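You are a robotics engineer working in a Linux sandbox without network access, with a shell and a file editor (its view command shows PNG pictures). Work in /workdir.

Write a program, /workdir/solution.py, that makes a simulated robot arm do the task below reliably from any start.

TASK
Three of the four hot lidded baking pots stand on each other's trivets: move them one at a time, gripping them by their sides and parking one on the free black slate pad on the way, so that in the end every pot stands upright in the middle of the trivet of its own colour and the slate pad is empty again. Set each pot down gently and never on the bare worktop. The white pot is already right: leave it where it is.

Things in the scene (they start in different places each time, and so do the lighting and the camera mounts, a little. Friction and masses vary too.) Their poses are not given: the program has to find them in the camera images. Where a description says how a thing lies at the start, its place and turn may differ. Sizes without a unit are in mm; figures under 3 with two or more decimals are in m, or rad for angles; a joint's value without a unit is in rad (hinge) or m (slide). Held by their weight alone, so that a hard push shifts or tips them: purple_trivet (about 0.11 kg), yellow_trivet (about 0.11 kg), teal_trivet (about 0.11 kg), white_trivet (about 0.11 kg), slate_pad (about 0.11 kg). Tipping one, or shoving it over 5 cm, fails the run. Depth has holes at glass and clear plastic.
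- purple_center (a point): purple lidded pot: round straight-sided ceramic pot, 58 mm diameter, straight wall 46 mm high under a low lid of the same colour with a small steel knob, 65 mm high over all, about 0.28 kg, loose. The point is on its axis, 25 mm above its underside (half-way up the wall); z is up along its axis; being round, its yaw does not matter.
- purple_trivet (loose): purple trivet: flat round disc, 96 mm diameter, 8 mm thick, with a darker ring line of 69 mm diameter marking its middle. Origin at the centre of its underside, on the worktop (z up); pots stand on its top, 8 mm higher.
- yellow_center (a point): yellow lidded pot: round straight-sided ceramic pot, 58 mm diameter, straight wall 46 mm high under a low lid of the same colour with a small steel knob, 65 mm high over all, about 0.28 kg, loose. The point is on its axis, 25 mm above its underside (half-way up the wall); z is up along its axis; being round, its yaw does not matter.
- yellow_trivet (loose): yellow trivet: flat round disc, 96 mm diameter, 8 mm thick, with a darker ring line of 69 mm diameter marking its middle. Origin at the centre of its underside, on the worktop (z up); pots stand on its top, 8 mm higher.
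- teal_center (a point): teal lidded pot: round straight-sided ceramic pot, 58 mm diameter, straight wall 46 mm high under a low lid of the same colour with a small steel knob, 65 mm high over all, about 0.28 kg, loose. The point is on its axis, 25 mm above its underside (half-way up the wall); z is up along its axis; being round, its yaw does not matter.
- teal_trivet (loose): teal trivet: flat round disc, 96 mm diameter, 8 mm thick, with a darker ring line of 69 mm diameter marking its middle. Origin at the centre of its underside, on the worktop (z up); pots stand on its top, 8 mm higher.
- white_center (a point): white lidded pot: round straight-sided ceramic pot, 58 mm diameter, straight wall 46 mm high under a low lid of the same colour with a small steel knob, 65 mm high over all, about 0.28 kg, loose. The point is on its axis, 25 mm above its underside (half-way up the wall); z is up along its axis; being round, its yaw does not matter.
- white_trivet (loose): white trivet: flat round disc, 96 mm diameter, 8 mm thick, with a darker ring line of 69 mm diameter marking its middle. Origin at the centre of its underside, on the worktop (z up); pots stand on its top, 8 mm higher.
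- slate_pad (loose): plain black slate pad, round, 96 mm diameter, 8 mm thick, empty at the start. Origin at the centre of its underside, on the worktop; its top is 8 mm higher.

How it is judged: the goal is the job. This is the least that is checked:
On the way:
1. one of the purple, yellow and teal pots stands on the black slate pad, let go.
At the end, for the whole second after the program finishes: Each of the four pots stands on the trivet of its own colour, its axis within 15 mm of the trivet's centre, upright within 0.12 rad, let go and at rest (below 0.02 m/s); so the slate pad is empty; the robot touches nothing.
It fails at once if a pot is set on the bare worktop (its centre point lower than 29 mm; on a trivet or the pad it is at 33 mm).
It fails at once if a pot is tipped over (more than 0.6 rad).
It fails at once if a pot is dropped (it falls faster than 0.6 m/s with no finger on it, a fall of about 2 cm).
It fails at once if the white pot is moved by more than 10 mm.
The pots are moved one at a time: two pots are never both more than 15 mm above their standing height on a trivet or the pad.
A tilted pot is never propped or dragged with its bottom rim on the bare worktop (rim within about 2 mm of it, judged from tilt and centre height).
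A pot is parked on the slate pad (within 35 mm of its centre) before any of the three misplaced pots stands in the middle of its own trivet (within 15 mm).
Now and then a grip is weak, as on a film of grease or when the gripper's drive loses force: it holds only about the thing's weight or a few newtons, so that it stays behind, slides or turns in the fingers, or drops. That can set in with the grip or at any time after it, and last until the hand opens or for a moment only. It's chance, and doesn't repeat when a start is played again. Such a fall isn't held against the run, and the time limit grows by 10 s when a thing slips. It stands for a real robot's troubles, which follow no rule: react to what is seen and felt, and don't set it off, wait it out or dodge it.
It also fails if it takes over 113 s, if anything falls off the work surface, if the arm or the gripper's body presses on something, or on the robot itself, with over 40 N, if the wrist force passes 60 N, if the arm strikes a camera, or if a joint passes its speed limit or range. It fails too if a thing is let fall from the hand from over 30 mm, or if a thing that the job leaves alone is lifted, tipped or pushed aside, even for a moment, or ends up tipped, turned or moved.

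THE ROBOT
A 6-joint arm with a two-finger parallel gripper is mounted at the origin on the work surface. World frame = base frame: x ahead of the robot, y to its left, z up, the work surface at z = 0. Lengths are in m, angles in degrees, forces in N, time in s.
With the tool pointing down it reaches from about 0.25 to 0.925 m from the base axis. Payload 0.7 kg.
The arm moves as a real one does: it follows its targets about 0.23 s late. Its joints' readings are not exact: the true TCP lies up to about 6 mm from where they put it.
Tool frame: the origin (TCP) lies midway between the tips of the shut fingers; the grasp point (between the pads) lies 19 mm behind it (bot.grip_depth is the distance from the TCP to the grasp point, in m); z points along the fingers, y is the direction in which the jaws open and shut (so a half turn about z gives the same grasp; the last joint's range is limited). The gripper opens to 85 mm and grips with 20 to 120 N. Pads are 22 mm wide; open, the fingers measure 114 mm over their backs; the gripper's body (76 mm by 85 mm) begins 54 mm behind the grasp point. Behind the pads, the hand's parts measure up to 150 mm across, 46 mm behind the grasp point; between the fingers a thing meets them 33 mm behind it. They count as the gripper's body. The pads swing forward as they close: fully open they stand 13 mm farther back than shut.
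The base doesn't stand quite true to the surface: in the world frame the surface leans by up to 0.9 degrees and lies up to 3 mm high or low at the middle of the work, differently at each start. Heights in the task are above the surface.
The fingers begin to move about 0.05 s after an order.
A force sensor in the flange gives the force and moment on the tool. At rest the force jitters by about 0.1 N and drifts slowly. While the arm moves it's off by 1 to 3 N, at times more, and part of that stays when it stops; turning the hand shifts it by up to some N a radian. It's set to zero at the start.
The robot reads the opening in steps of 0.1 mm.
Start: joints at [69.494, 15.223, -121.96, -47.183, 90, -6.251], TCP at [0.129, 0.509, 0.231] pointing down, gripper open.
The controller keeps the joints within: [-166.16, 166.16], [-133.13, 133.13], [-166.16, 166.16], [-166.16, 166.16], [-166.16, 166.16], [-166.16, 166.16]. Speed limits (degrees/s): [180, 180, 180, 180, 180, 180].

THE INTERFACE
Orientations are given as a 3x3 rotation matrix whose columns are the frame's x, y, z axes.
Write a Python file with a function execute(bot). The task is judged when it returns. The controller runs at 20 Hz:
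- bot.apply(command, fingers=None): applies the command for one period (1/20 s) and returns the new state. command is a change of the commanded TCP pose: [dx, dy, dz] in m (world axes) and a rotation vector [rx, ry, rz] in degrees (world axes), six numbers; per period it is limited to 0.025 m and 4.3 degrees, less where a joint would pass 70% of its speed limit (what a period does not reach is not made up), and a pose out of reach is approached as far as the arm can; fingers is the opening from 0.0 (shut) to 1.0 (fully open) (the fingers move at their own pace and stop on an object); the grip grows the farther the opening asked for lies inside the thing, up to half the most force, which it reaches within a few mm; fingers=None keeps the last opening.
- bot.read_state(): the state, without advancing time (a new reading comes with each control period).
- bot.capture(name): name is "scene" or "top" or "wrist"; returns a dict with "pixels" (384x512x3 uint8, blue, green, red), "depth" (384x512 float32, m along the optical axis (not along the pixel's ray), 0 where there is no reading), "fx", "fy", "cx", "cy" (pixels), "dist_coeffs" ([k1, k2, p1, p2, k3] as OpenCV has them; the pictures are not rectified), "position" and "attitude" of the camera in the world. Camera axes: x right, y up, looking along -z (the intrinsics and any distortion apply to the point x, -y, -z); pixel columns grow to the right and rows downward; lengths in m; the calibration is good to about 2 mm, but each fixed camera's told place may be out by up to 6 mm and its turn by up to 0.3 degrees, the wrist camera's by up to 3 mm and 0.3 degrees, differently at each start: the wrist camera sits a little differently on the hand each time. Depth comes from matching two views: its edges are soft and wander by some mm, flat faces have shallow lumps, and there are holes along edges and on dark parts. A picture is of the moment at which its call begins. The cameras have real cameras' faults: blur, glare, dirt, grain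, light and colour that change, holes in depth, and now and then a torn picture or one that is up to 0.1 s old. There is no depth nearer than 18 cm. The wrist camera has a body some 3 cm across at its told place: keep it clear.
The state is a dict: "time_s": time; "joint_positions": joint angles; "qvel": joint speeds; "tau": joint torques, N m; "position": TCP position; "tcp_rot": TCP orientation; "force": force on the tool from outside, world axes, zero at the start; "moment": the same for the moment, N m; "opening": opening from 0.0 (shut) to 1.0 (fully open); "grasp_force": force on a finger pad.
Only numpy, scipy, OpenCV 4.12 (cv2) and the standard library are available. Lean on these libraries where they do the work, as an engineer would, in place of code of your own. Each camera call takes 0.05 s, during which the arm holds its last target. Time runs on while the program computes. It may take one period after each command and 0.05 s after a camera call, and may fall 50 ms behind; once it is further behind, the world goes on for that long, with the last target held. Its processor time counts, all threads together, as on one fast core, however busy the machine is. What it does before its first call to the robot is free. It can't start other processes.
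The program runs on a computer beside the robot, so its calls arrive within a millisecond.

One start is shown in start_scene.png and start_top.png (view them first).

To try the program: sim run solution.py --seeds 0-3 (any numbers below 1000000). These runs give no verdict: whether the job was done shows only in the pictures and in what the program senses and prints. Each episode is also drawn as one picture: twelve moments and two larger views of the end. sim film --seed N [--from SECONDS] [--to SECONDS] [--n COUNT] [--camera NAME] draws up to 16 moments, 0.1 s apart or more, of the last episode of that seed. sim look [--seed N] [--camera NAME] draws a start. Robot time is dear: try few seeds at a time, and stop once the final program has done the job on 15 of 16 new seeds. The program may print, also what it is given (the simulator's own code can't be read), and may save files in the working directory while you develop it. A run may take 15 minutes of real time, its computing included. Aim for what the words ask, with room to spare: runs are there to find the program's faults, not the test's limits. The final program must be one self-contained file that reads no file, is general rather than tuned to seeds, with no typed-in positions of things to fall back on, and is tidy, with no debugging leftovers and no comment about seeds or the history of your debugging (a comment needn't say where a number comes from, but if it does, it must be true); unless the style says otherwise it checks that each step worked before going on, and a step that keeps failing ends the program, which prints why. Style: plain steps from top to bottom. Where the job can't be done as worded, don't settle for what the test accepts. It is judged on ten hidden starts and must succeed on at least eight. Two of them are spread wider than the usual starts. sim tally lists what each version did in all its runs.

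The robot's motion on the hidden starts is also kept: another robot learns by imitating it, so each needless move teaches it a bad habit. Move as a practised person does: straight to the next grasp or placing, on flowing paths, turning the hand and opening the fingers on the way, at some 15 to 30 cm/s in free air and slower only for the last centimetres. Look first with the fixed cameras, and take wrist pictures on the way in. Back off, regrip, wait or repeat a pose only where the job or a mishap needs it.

View /workdir/start_scene.png

View /workdir/start_top.png

```bash
cd /workdir; ls -la; sim --help; sim run --help; sim look --help; nproc; python3 -V
```

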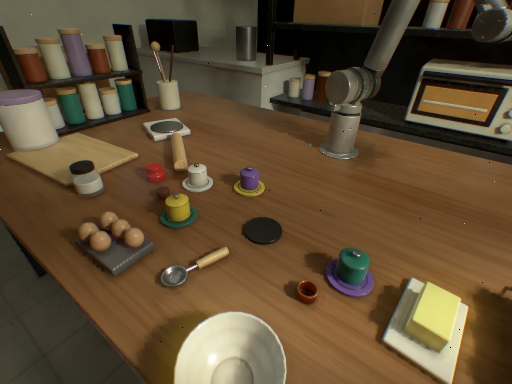

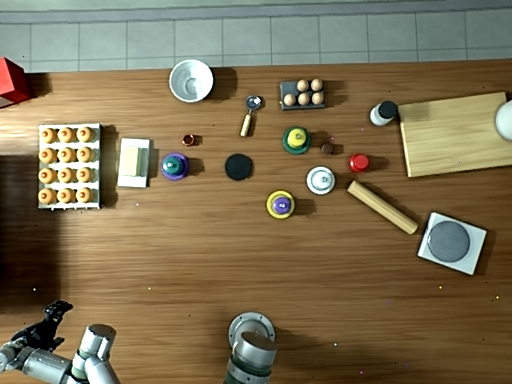

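```text
total 504
drwxr-xr-x  3 agent agent   4096 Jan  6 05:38 .
drwxr-xr-x 23 root  root    4096 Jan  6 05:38 ..
drwxr-xr-x  2 agent agent   4096 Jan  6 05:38 pics
-rw-r--r--  1 agent agent 231866 Jan  1  1970 start_scene.png
-rw-r--r--  1 agent agent 267202 Jan  1  1970 start_top.png
usage: sim [-h] {run,look,film,tally} ...

positional arguments:
  {run,look,film,tally}

options:
  -h, --help            show this help message and exit
usage: sim run [-h] [--seeds SEEDS] [--film] program

positional arguments:
  program

options:
  -h, --help     show this help message and exit
  --seeds SEEDS
  --film
usage: sim look [-h] [--seed SEED] [--camera CAMERA]

options:
  -h, --help       show this help message and exit
  --seed SEED
  --camera CAMERA
4
Python 3.13.15
```

```bash
cd /workdir; mkdir -p data; cat > grab.py <<'E'
import numpy as np, pickle, time
def execute(bot):
    d={n:[bot.capture(n) for _ in range(3)] for n in ("top","scene","wrist")}
    d['state']=bot.read_state()
    print(d['state'], bot.grip_depth, [a for a in dir(bot) if not a.startswith('_')])
    for n in ("top","scene","wrist"): print(n,{k:v for k,v in d[n][0].items() if k not in('pixels','depth')})
    pickle.dump(d,open('/workdir/data/g_%d.pkl'%(time.time()*1000),'wb'))
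E
sim run grab.py --seeds 0; ls data pics; for s in 1 2 3 4 5 6; do sim look --seed $s --camera top; done; python3 -c "import cv2,scipy,matplotlib"
```

```text
seed 0: ran (1.75 s)
  peaks (forces smoothed over 0.04 s; joint_speed as a share of its limit): {'wrist_N': 0.02, 'joint_speed': 0.0}
  printed:
    {'time_s': 0.45, 'joint_positions': array([  69.49436333,   15.25264725, -121.98674639,  -47.16240645,
             90.00035786,   -6.2510971 ]), 'qvel': array([-0.02837001,  0.00545828,  0.05613061,  0.03955495,  0.01047095,
            0.01125799]), 'tau': array([-1.98052612e-02, -2.38437162e+01,  1.23013947e+01, -2.51226975e+00,
           -9.52589642e-03, -9.22726845e-03]), 'position': array([0.12916109, 0.50853193, 0.23078857]), 'tcp_rot': array([[ 2.46229771e-01,  9.69211366e-01, -4.76540349e-04],
           [ 9.69210564e-01, -2.46230185e-01, -1.25635305e-03],
           [-1.33501028e-03, -1.52516416e-04, -9.99999097e-01]]), 'force': array([ 0.1103484 , -0.04864144,  0.10411747]), 'moment': array([ 0.00110084,  0.00324822, -0.01471193]), 'grasp_force': 0.0, 'opening': 0.9998360655737705} 0.0187 ['PlanningError', 'apply', 'capture', 'grip_depth', 'read_state']
    top {'fx': 340.576, 'fy': 340.576, 'cx': 255.5, 'cy': 191.5, 'dist_coeffs': array([-0.05,  0.06,  0.  ,  0.  ,  0.  ]), 'position': array([ 0.41008705, -0.04278547,  1.19114173]), 'attitude': array([[-0.00734884,  0.99600136, -0.08903532],
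           [-0.99995349, -0.00787561, -0.00556653],
           [-0.00624548,  0.08899027,  0.99601291]])}
    scene {'fx': 265.70666666666665, 'fy': 265.70666666666665, 'cx': 255.5, 'cy': 191.5, 'dist_coeffs': array([0.0016, 0.    , 0.    , 0.    , 0.    ]), 'position': array([1.00266336, 0.30896173, 0.48437413]), 'attitude': array([[-0.5580336 , -0.48023972,  0.67673356],
           [ 0.82967449, -0.33807921,  0.4442327 ],
           [ 0.01545136,  0.80936534,  0.5871022 ]])}
    wrist {'fx': 393.712, 'fy': 393.712, 'cx': 253.036, 'cy': 173.66, 'dist_coeffs': array([0., 0., 0., 0., 0.]), 'position': array([0.14500005, 0.57322409, 0.37393639]), 'attitude': array([[ 9.69160726e-01,  2.37687605e-01,  6.50545203e-02],
           [-2.46429124e-01,  9.35226935e-01,  2.54211067e-01],
           [-4.17920156e-04, -2.62402710e-01,  9.64958363e-01]])}
1 run
data:
g_1799215534467.pkl

pics:
picture: /workdir/pics/look_1.png
picture: /workdir/pics/look_2.png
picture: /workdir/pics/look_3.png
picture: /workdir/pics/look_4.png
picture: /workdir/pics/look_5.png
picture: /workdir/pics/look_6.png
Traceback (most recent call last):
  File "<string>", line 1, in <module>
    import cv2,scipy,matplotlib
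ModuleNotFoundError: No module named 'matplotlib'
```

```bash
cd /workdir; python3 -c "
import cv2,numpy as np
I=[cv2.imread(f'pics/look_{s}.png') for s in range(1,7)];print(I[0].shape)
cv2.imwrite('m.png',np.vstack([np.hstack(I[:3]),np.hstack(I[3:])]))
import pickle,glob
d=pickle.load(open(glob.glob('data/g_*')[0],'rb'))
R=[]
for n in ('top','scene','wrist'):
  c=d[n][0];u,v=np.meshgrid(np.arange(512.),np.arange(384.))
  K=np.array([[c['fx'],0,c['cx']],[0,c['fy'],c['cy']],[0,0,1]])
  p=cv2.undistortPoints(np.stack([u,v],-1).reshape(-1,1,2),K,c['dist_coeffs']).reshape(384,512,2)
  P=(np.dstack([p[...,0],-p[...,1],-np.ones_like(u)])*c['depth'][...,None])@c['attitude'].T+c['position']
  z=cv2.applyColorMap(np.clip((P[...,2]+.02)/.1*255,0,255).astype('uint8'),cv2.COLORMAP_TURBO);z[c['depth']==0]=0
  R.append(np.vstack([c['pixels'],z]))
cv2.imwrite('m2.png',np.hstack(R))
"
```

View /workdir/m.png

View /workdir/m2.png

```text
(384, 512, 3)
```

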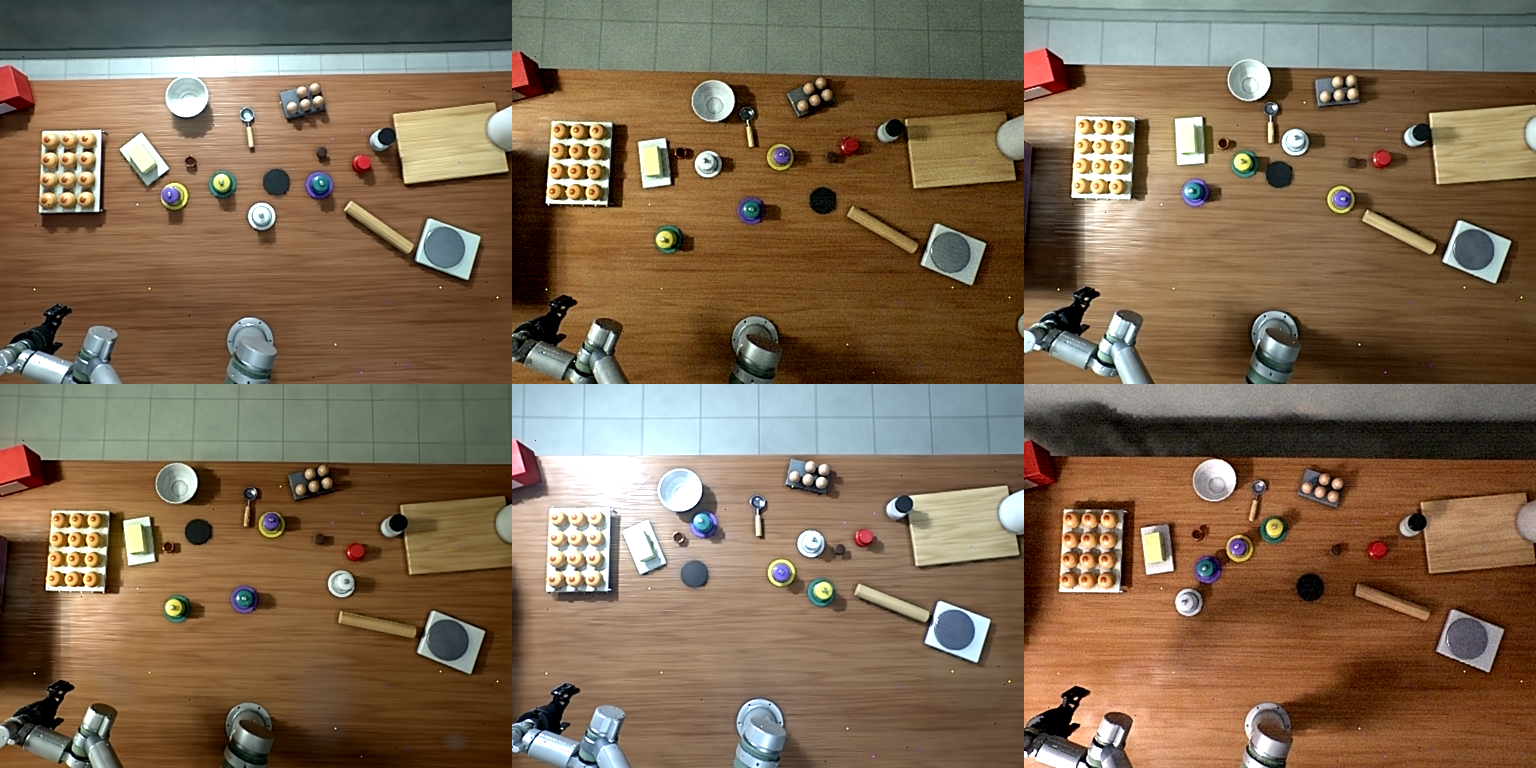

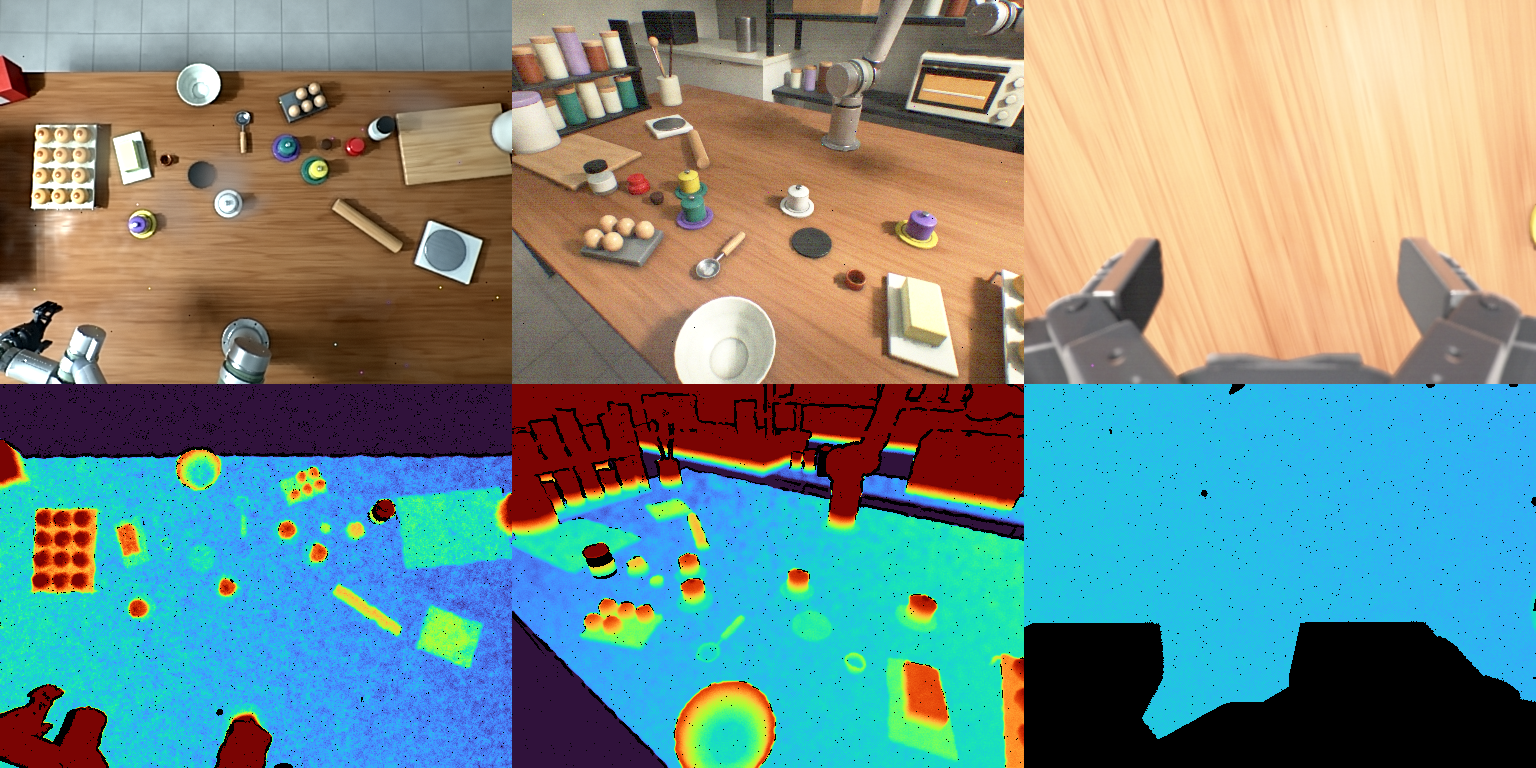

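```bash
cd /workdir; sed -i '/print/d' grab.py; sim run grab.py --seeds 1-11 | grep -c ran; cat > v.py <<'E'
import cv2,numpy as np,pickle,glob
T=[]
for f in sorted(glob.glob('data/g_*')):
  d=pickle.load(open(f,'rb'));c=d['top'][0]
  u,v=np.meshgrid(np.arange(512.),np.arange(384.))
  K=np.array([[c['fx'],0,c['cx']],[0,c['fy'],c['cy']],[0,0,1]])
  p=cv2.undistortPoints(np.stack([u,v],-1).reshape(-1,1,2),K,c['dist_coeffs']).reshape(384,512,2)
  P=(np.dstack([p[...,0],-p[...,1],-np.ones_like(u)])*c['depth'][...,None])@c['attitude'].T+c['position']
  z=cv2.applyColorMap(np.clip((P[...,2]+.02)/.1*255,0,255).astype('uint8'),cv2.COLORMAP_TURBO);z[c['depth']==0]=0
  T.append(cv2.resize(np.hstack([c['pixels'][90:270,110:390],z[90:270,110:390]]),None,fx=1.6,fy=1.6))
cv2.imwrite('m.png',np.hstack([np.vstack(T[2:7]),np.vstack(T[7:12])]))
E
python3 v.py
```

View /workdir/m.png

```text
11
```

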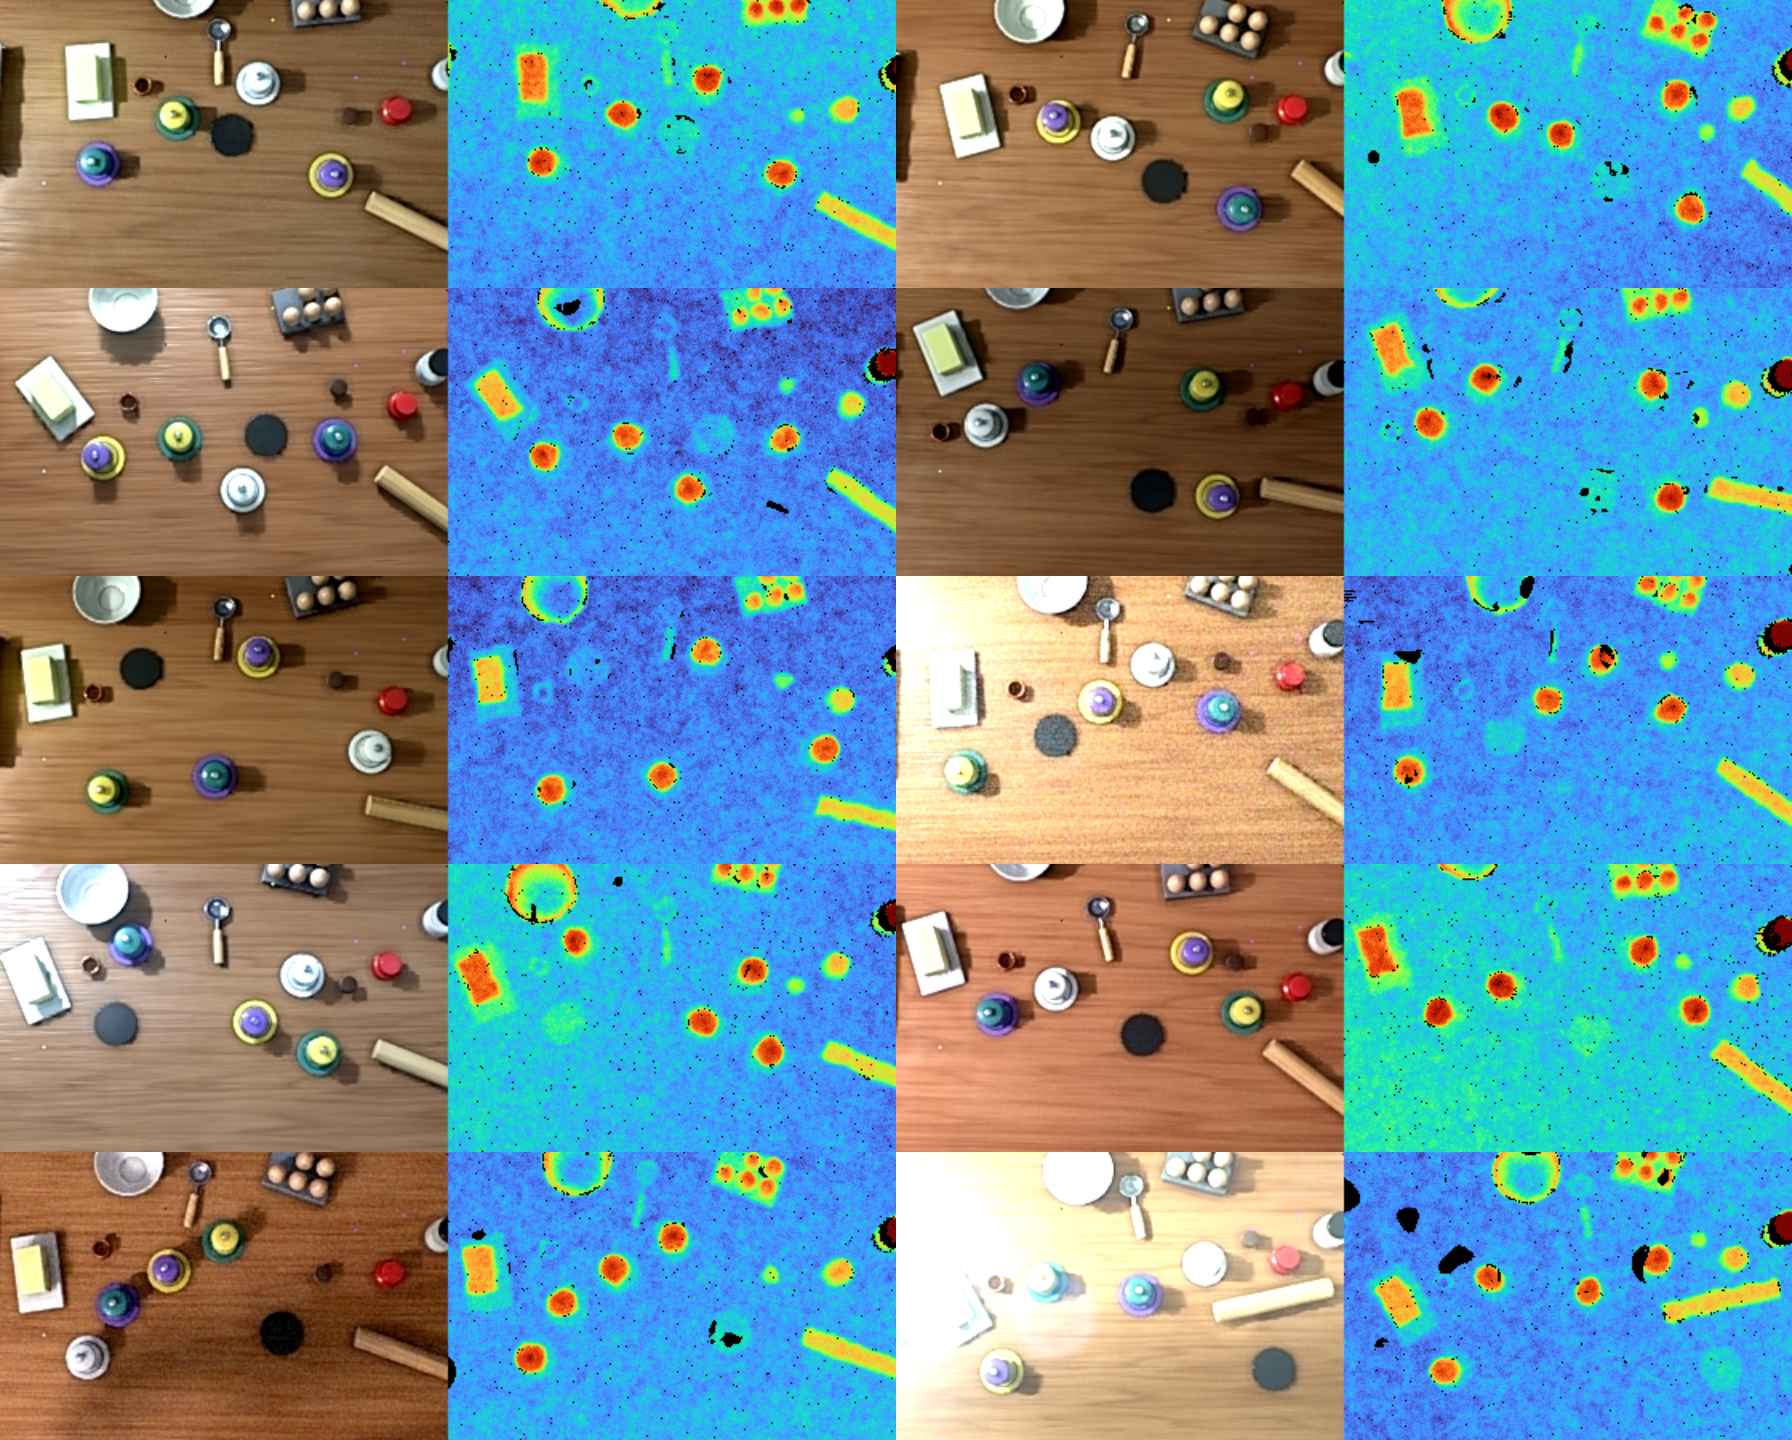

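```bash
cd /workdir; cat > part1.py <<'E'
"""Put three misplaced pots on the trivets of their own colour, by way of the slate pad."""
import itertools

import cv2
import numpy as np
from scipy import ndimage
from scipy.spatial.transform import Rotation

# The things (m).
POT_RADIUS = 0.029
POT_HEIGHT = 0.065
LID_RIM = 0.048          # height of the lid's outline above the pot's underside
MAT_RADIUS = 0.048       # a "mat" is a trivet or the slate pad
MAT_HEIGHT = 0.008
HUES = {"purple": 268.0, "yellow": 56.0, "teal": 170.0}

# The map of the worktop: rows run along x, columns along y.
CELL = 0.004
MAP_CENTRE = np.array([0.52, 0.0])
MAP_HALF = np.array([90, 140])


class StepFailed(Exception):
    """A step cannot be done; the message says why."""


# ---------------------------------------------------------------- seeing

def cell_of(xy):
    return np.rint((xy - MAP_CENTRE) / CELL).astype(int) + MAP_HALF


def place_of(cell):
    return (np.asarray(cell) - MAP_HALF) * CELL + MAP_CENTRE


def offsets(half, step):
    """The x and y offsets of a grid that reaches `half` cells to each side."""
    rows, cols = np.broadcast_to(half, 2)
    return np.mgrid[-rows:rows + 1, -cols:cols + 1].astype(np.float32) * np.float32(step)


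def ring(inner, outer):
    """A ring-shaped mask of map cells."""
    r = np.hypot(*offsets(int(outer / CELL), CELL))
    return ((r >= inner) & (r <= outer)).astype(np.uint8)


def ring_mean(image, inner, outer):
    kernel = ring(inner, outer)
    return cv2.filter2D(image.astype(np.float32), -1, kernel / kernel.sum())


class View:
    """One picture, with its points in the world and the worktop's plane fitted to them."""

    def __init__(self, shot, stride=1):
        self.pixels = shot["pixels"]
        self.position, self.attitude = shot["position"], shot["attitude"]
        self.matrix = np.array([[shot["fx"], 0, shot["cx"]], [0, shot["fy"], shot["cy"]], [0, 0, 1]])
        self.distortion = np.asarray(shot["dist_coeffs"], float)
        depth = shot["depth"][::stride, ::stride]
        rows, cols = np.indices(depth.shape).reshape(2, -1) * float(stride)
        rays = cv2.undistortPoints(np.c_[cols, rows][:, None], self.matrix, self.distortion)[:, 0]
        local = np.c_[rays[:, 0], -rays[:, 1], -np.ones(len(rays))] * depth.reshape(-1, 1)
        self.points = local[depth.ravel() > 0] @ self.attitude.T + self.position
        self.plane = self.fit_worktop()

    def fit_worktop(self):
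        """(a, b, c) of z = a x + b y + c, or None if too little of the worktop has depth."""
        on_map = (np.abs(self.points[:, :2] - MAP_CENTRE) < MAP_HALF * CELL).all(axis=1)
        low = self.points[on_map & (np.abs(self.points[:, 2]) < 0.035)]
        if len(low) < 200:
            return None
        low = low[::1 + len(low) // 4000]
        basis = np.c_[low[:, :2], np.ones(len(low))]
        error = np.abs(low[:, 2] - np.median(low[:, 2]))
        for _ in range(6):
            keep = error <= np.quantile(error, 0.65)
            plane = np.linalg.lstsq(basis[keep], low[keep, 2], rcond=None)[0]
            error = np.abs(low[:, 2] - basis @ plane)
        return plane

    def worktop_z(self, xy):
        return xy @ self.plane[:2] + self.plane[2]

    def height_map(self):
        """Height above the worktop of each map cell; NaN where nothing was seen."""
        cells = cell_of(self.points[:, :2])
        heights = self.points[:, 2] - self.worktop_z(self.points[:, :2])
        keep = ((cells >= 0) & (cells <= 2 * MAP_HALF)).all(axis=1)
        grid = np.full(2 * MAP_HALF + 1, np.nan)
        np.fmax.at(grid, tuple(cells[keep].T), heights[keep])
        return grid

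    def from_above(self, centre, half, step):
        """The picture redrawn on a level grid around the world point `centre`."""
        rows, cols = np.broadcast_to(half, 2)
        corner = centre - [rows * step, cols * step, 0] - self.position
        to_camera = np.diag([1, -1, -1]) @ self.attitude.T @ np.c_[[0, step, 0], [step, 0, 0], corner]
        maps = cv2.initUndistortRectifyMap(self.matrix, self.distortion, np.linalg.inv(to_camera), np.eye(3),
                                           (int(2 * cols + 1), int(2 * rows + 1)), cv2.CV_32FC1)
        return cv2.remap(self.pixels, *maps, cv2.INTER_LINEAR, borderMode=cv2.BORDER_REPLICATE)

    def find_circle(self, guess, radius, reach, step=0.001):
        """Centre (x, y) and score of the best level circle within `reach` of the point `guess`."""
        span = int(reach / step)
        half = span + int(radius / step) + 5
        scores = circle_scores(self.from_above(guess, half, step), radius / step)
        scores = scores[half - span:half + span + 1, half - span:half + span + 1]
        best = np.array(np.unravel_index(scores.argmax(), scores.shape))
        return guess[:2] + (best - span) * step, scores.max()

    def ring_colour(self, centre, inner, outer):
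        """Hue (degrees), saturation and value of a level ring around the world point `centre`."""
        half = int(outer / 0.002)
        r = np.hypot(*offsets(half, 0.002))
        colour = np.median(self.from_above(centre, half, 0.002)[(r >= inner) & (r <= outer)], axis=0)
        return cv2.cvtColor(np.float32([[colour / 255]]), cv2.COLOR_BGR2HSV)[0, 0]


def circle_scores(image, radius):
    """For each pixel, the share of the circle around it along which an edge runs, of whatever colours."""
    image = cv2.GaussianBlur(np.log(image.astype(np.float32) + 30), (0, 0), 0.8)
    gx, gy = cv2.Sobel(image, -1, 0, 1, scale=1 / 8), cv2.Sobel(image, -1, 1, 0, scale=1 / 8)
    xx, yy, xy = (cv2.transform(product, np.ones((1, 3))) for product in (gx * gx, gy * gy, gx * gy))
    strength = xx + yy + 0.04 ** 2
    x, y = offsets(int(radius) + 3, 1)
    outline = np.exp(-0.5 * ((np.hypot(x, y) - radius) / 0.8) ** 2)
    outline /= outline.sum()
    angle = 2 * np.arctan2(y, x)
    return (cv2.filter2D((xx - yy) / strength, -1, outline * np.cos(angle))
            + cv2.filter2D(2 * xy / strength, -1, outline * np.sin(angle)))


def steady_view(bot, camera):
    """The median of three pictures from a camera at rest, which drops tears and lessens grain."""
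    shots = [bot.capture(camera) for _ in range(3)]
    shot = dict(shots[-1])
    for key in ("pixels", "depth"):
        a, b, c = (s[key] for s in shots)
        shot[key] = np.maximum(np.minimum(a, b), np.minimum(np.maximum(a, b), c))
    view = View(shot)
    if view.plane is None:
        raise StepFailed(f"the {camera} camera does not see the worktop")
    return view


def merged_heights(views):
    """The first view's height map, with its holes filled from the others and then from nearby cells."""
    heights = views[0].height_map()
    for view in views[1:]:
        holes = ndimage.binary_opening(np.isnan(heights), np.ones((2, 2)))
        heights[holes] = view.height_map()[holes]
    nearest = ndimage.distance_transform_edt(np.isnan(heights), return_distances=False, return_indices=True)
    return cv2.medianBlur(heights[tuple(nearest)].astype(np.float32), 3)


def peaks(scores, least, count):
    """Places and scores of the highest separate peaks of a score map."""
    scores = cv2.GaussianBlur(scores, (0, 0), 0.7)
    found = []
    while len(found) < count and scores.max() > least:
        row, col = np.unravel_index(scores.argmax(), scores.shape)
        found.append((place_of((row, col)), scores.max()))
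        cv2.circle(scores, (int(col), int(row)), int(MAT_RADIUS / CELL), -1, -1)
    return found


def pot_shapes(heights):
    """Places and scores of free-standing things of about a pot's height and width."""
    lid = ring_mean((heights > 0.040) & (heights < 0.085), 0, POT_RADIUS - 0.002)
    beside = ring_mean(heights > 0.032, POT_RADIUS + 0.008, MAT_RADIUS + 0.002)
    return peaks(lid - 2 * beside, 0.35, 8)


def likeness(hsv, name):
    """How well a colour fits a name, from -1 to 1."""
    hue, saturation, _ = hsv
    if name == "white":
        return max(1 - saturation / 0.25, -1)
    turn = (hue - HUES[name] + 180) % 360 - 180
    width = 22 if name == "yellow" else 45
    return min(saturation / 0.3, 1) * (2 * np.exp(-0.5 * (turn / width) ** 2) - 1)


def find_pots(views, heights):
    """For each colour: where the pot is, the name of the trivet under it and where that is."""
    names = ["white", *HUES]
    shapes = []
    for xy, score in pot_shapes(heights):
        lids, rims, centres = [], [], []
        for view in views:
            z = view.worktop_z(xy) + MAT_HEIGHT
            centre, roundness = view.find_circle(np.r_[xy, z], MAT_RADIUS, 0.018, step=0.002)
            rims.append(view.ring_colour(np.r_[centre, z], 0.038, 0.045))
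            lids.append(view.ring_colour(np.r_[xy, z + LID_RIM], 0.009, 0.022))
            centres.append(centre)
            score += 2 * roundness
        shapes.append({"pot": xy, "mat": centres[0], "score": 2 * score,
                       "lid": {name: sum(likeness(c, name) for c in lids) for name in names},
                       "rim": {name: sum(likeness(c, name) for c in rims) for name in names}})
    if len(shapes) < len(names):
        raise StepFailed(f"only {len(shapes)} pots are seen")

    # White stands on white; three pots can stand on each other's trivets in two ways.
    ways = [["white", *np.roll(names[1:], shift).tolist()] for shift in (1, 2)]
    readings = (list(zip(names, under, chosen)) for under in ways for chosen in itertools.permutations(shapes, 4))
    best = max(readings, key=lambda r: sum(s["score"] + s["lid"][pot] + s["rim"][mat] for pot, mat, s in r))
    for pot, mat, shape in best:
        if shape["lid"][pot] + shape["rim"][mat] < -1:
            raise StepFailed(f"nothing looks like the {pot} pot on a trivet")
    DBG.append((shapes, best))
    return {pot: (shape["pot"], mat, shape["mat"]) for pot, mat, shape in best}


def find_pad(view, heights):
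    """Where the slate pad is: a flat disc of a mat's size, darker and less red than the wood."""
    picture = view.from_above(np.r_[MAP_CENTRE, view.worktop_z(MAP_CENTRE) + MAT_HEIGHT], MAP_HALF, CELL)
    red = np.log(picture[..., 2] + 10.0)
    darker = ring_mean(red, MAT_RADIUS + 0.004, MAT_RADIUS + 0.016) - ring_mean(red, 0, MAT_RADIUS - 0.004)
    flat = ring_mean(np.abs(heights - MAT_HEIGHT / 2) < 0.012, 0, MAT_RADIUS - 0.004)
    found = peaks(circle_scores(picture, MAT_RADIUS / CELL) * np.clip(darker / 0.25, 0, 1) * flat ** 2, 0.05, 2)
    DBG.append(found)
    if not found:
        raise StepFailed("the slate pad is not seen")
    xy = found[0][0]
    return view.find_circle(np.r_[xy, view.worktop_z(xy) + MAT_HEIGHT], MAT_RADIUS, 0.008, step=0.002)[0]
DBG=[]
E
cat > t1.py <<'E'
import pickle,glob,time
from part1 import *
np.set_printoptions(precision=3,suppress=True)
class B:
    def __init__(s,d): s.d=d;s.i=0
    def capture(s,n): s.i+=1; return s.d[n][s.i%3]
T=[]
for f in sorted(glob.glob('data/g_*')):
    b=B(pickle.load(open(f,'rb')));t=time.process_time()
    V=[steady_view(b,n) for n in('top','scene')];H=merged_heights(V);P=find_pots(V,H);pad=find_pad(V[0],H);pad2=find_pad(V[1],H)
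    sh,best=DBG[-3]
    print('t %.2f'%(time.process_time()-t),'pad',[round(float(s),2) for _,s in DBG[-2]],[round(float(s),2) for _,s in DBG[-1]],pad-pad2,'others',[(s['pot'],round(float(s['score']),1)) for s in sh if not any(s is q[2] for q in best)])
    print('   ',' | '.join('%s/%s %.1f %.1f %.1f %s'%(p,m,s['score'],s['lid'][p],s['rim'][m],np.round((s['pot']-s['mat'])*1e3)) for p,m,s in best))
    im=V[0].from_above(np.r_[MAP_CENTRE,V[0].worktop_z(MAP_CENTRE)+.008],(130,220),.002)
    px=lambda xy:(int(xy[1]/.002+220.5),int((xy[0]-.52)/.002+130.5))
    for p,(a,m,c) in P.items(): cv2.circle(im,px(c),26,(0,0,255));cv2.putText(im,p[0]+'/'+m[0],px(c+[0,.055]),0,.5,(0,255,0),2)
    cv2.circle(im,px(pad),26,(255,0,0));T.append(im)
cv2.imwrite('m.png',np.vstack([np.hstack(T[i:i+4]) for i in(0,4,8)]))
E
python3 t1.py
```

View /workdir/m.png

```text
t 0.65 pad [0.82, 0.27] [0.89, 0.27] [ 0.004 -0.002] others [(array([ 0.672, -0.384]), 3.8), (array([0.664, 0.412]), 3.2), (array([0.616, 0.396]), 3.8)]
    white/white 8.6 1.7 1.5 [0. 0.] | purple/yellow 7.9 1.8 1.7 [-2.  6.] | yellow/teal 6.5 1.8 1.7 [ 0. -2.] | teal/purple 7.4 1.8 1.7 [6. 0.]
t 0.61 pad [0.92, 0.38] [0.91, 0.35] [ 0.002 -0.008] others [(array([ 0.684, -0.328]), 3.3), (array([0.588, 0.368]), 3.9)]
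    white/white 8.6 1.4 1.5 [2. 4.] | purple/yellow 8.1 1.9 1.8 [-2. -6.] | yellow/teal 7.4 2.0 1.3 [ 4. 10.] | teal/purple 7.3 2.0 2.0 [ 2. -4.]
t 0.61 pad [0.85, 0.28] [0.84, 0.18] [-0.006 -0.014] others [(array([ 0.616, -0.364]), 3.6), (array([0.648, 0.32 ]), 3.6), (array([0.7  , 0.324]), 3.1)]
    white/white 8.6 1.6 1.7 [ 2. -4.] | purple/yellow 7.9 1.8 1.8 [0. 2.] | yellow/teal 7.2 1.9 1.7 [4. 8.] | teal/purple 7.4 1.9 1.5 [2. 0.]
t 0.59 pad [0.91, 0.32] [0.88, 0.2] [-0.014  0.004] others [(array([ 0.608, -0.404]), 4.0), (array([0.616, 0.364]), 3.9), (array([0.66 , 0.396]), 3.7), (array([0.48, 0.56]), 3.2)]
    white/white 8.6 1.7 1.7 [2. 4.] | purple/yellow 8.1 1.7 1.8 [0. 6.] | yellow/teal 7.2 1.8 1.8 [10.  0.] | teal/purple 7.5 1.9 1.7 [-2.  4.]
t 0.59 pad [0.91, 0.3] [0.9, 0.25] [-0.004 -0.006] others [(array([ 0.608, -0.368]), 3.8), (array([0.62 , 0.408]), 3.8), (array([0.668, 0.42 ]), 3.9)]
    white/white 8.3 1.4 1.4 [ 4. -4.] | purple/yellow 7.9 1.9 1.7 [6. 2.] | yellow/teal 7.4 1.9 0.5 [0. 6.] | teal/purple 7.6 2.0 2.0 [-2. -2.]
t 0.60 pad [0.85, 0.22] [0.85, 0.31] [-0.01  -0.004] others [(array([ 0.632, -0.376]), 3.7), (array([0.636, 0.412]), 3.6), (array([0.588, 0.392]), 3.7)]
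    white/white 8.6 1.7 1.5 [ 4. -2.] | purple/yellow 8.0 1.7 1.8 [-2.  4.] | yellow/teal 7.2 1.8 1.7 [0. 2.] | teal/purple 6.4 1.7 0.0 [6. 4.]
t 0.61 pad [0.94, 0.2] [0.86, 0.26] [-0.012 -0.008] others [(array([ 0.616, -0.38 ]), 3.9), (array([0.584, 0.4  ]), 3.3)]
    white/white 8.5 1.6 1.4 [0. 2.] | purple/yellow 8.1 1.9 1.3 [2. 2.] | yellow/teal 7.4 1.8 1.3 [-2.  0.] | teal/purple 7.3 1.8 1.7 [2. 4.]
t 0.59 pad [0.87, 0.21] [0.81, 0.26] [-0.006 -0.014] others [(array([0.632, 0.356]), 4.0), (array([0.58, 0.34]), 3.6), (array([ 0.636, -0.364]), 3.4)]
    white/white 8.4 1.6 1.5 [ 4. -2.] | purple/yellow 8.0 1.9 1.1 [6. 4.] | yellow/teal 7.5 1.6 1.1 [0. 6.] | teal/purple 7.4 2.0 2.0 [-2.  0.]
t 0.60 pad [0.92, 0.32] [0.86, 0.43] [-0.01 -0.01] others [(array([ 0.64 , -0.392]), 3.9), (array([0.7  , 0.356]), 3.7), (array([0.744, 0.376]), 3.2)]
    white/white 8.3 1.6 1.8 [0. 2.] | purple/yellow 7.6 1.9 1.9 [ 0. -4.] | yellow/teal 7.4 1.9 1.7 [10. -4.] | teal/purple 7.7 1.9 1.5 [ 4. -2.]
t 0.60 pad [0.87, 0.22] [0.88, 0.24] [ 0.004 -0.006] others [(array([ 0.652, -0.392]), 3.4), (array([0.624, 0.364]), 3.5), (array([0.672, 0.368]), 3.1), (array([ 0.88 , -0.188]), 2.5)]
    white/white 8.3 1.4 1.4 [ 6. -2.] | purple/yellow 7.9 1.9 1.3 [-4. -2.] | yellow/teal 7.0 1.3 1.1 [4. 6.] | teal/purple 7.3 1.9 1.8 [ 0. -2.]
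t 0.60 pad [0.93, 0.22] [0.89, 0.27] [-0.006 -0.008] others [(array([ 0.584, -0.408]), 3.5), (array([0.668, 0.412]), 3.8), (array([0.616, 0.392]), 3.4)]
    white/white 8.3 1.8 1.8 [6. 2.] | purple/yellow 8.1 2.0 1.5 [ 0. -6.] | yellow/teal 7.1 1.8 1.0 [6. 4.] | teal/purple 7.1 1.8 1.8 [ 4. 10.]
t 0.58 pad [0.88, 0.28] [0.88, 0.25] [-0.012 -0.004] others [(array([ 0.632, -0.36 ]), 3.5), (array([0.52 , 0.368]), 3.2), (array([0.56 , 0.396]), 2.7)]
    white/white 7.9 1.4 1.3 [ 2. -6.] | purple/yellow 7.5 1.3 0.8 [0. 2.] | yellow/teal 6.0 0.7 1.7 [6. 6.] | teal/purple 6.8 2.0 1.4 [ 4. -2.]
```

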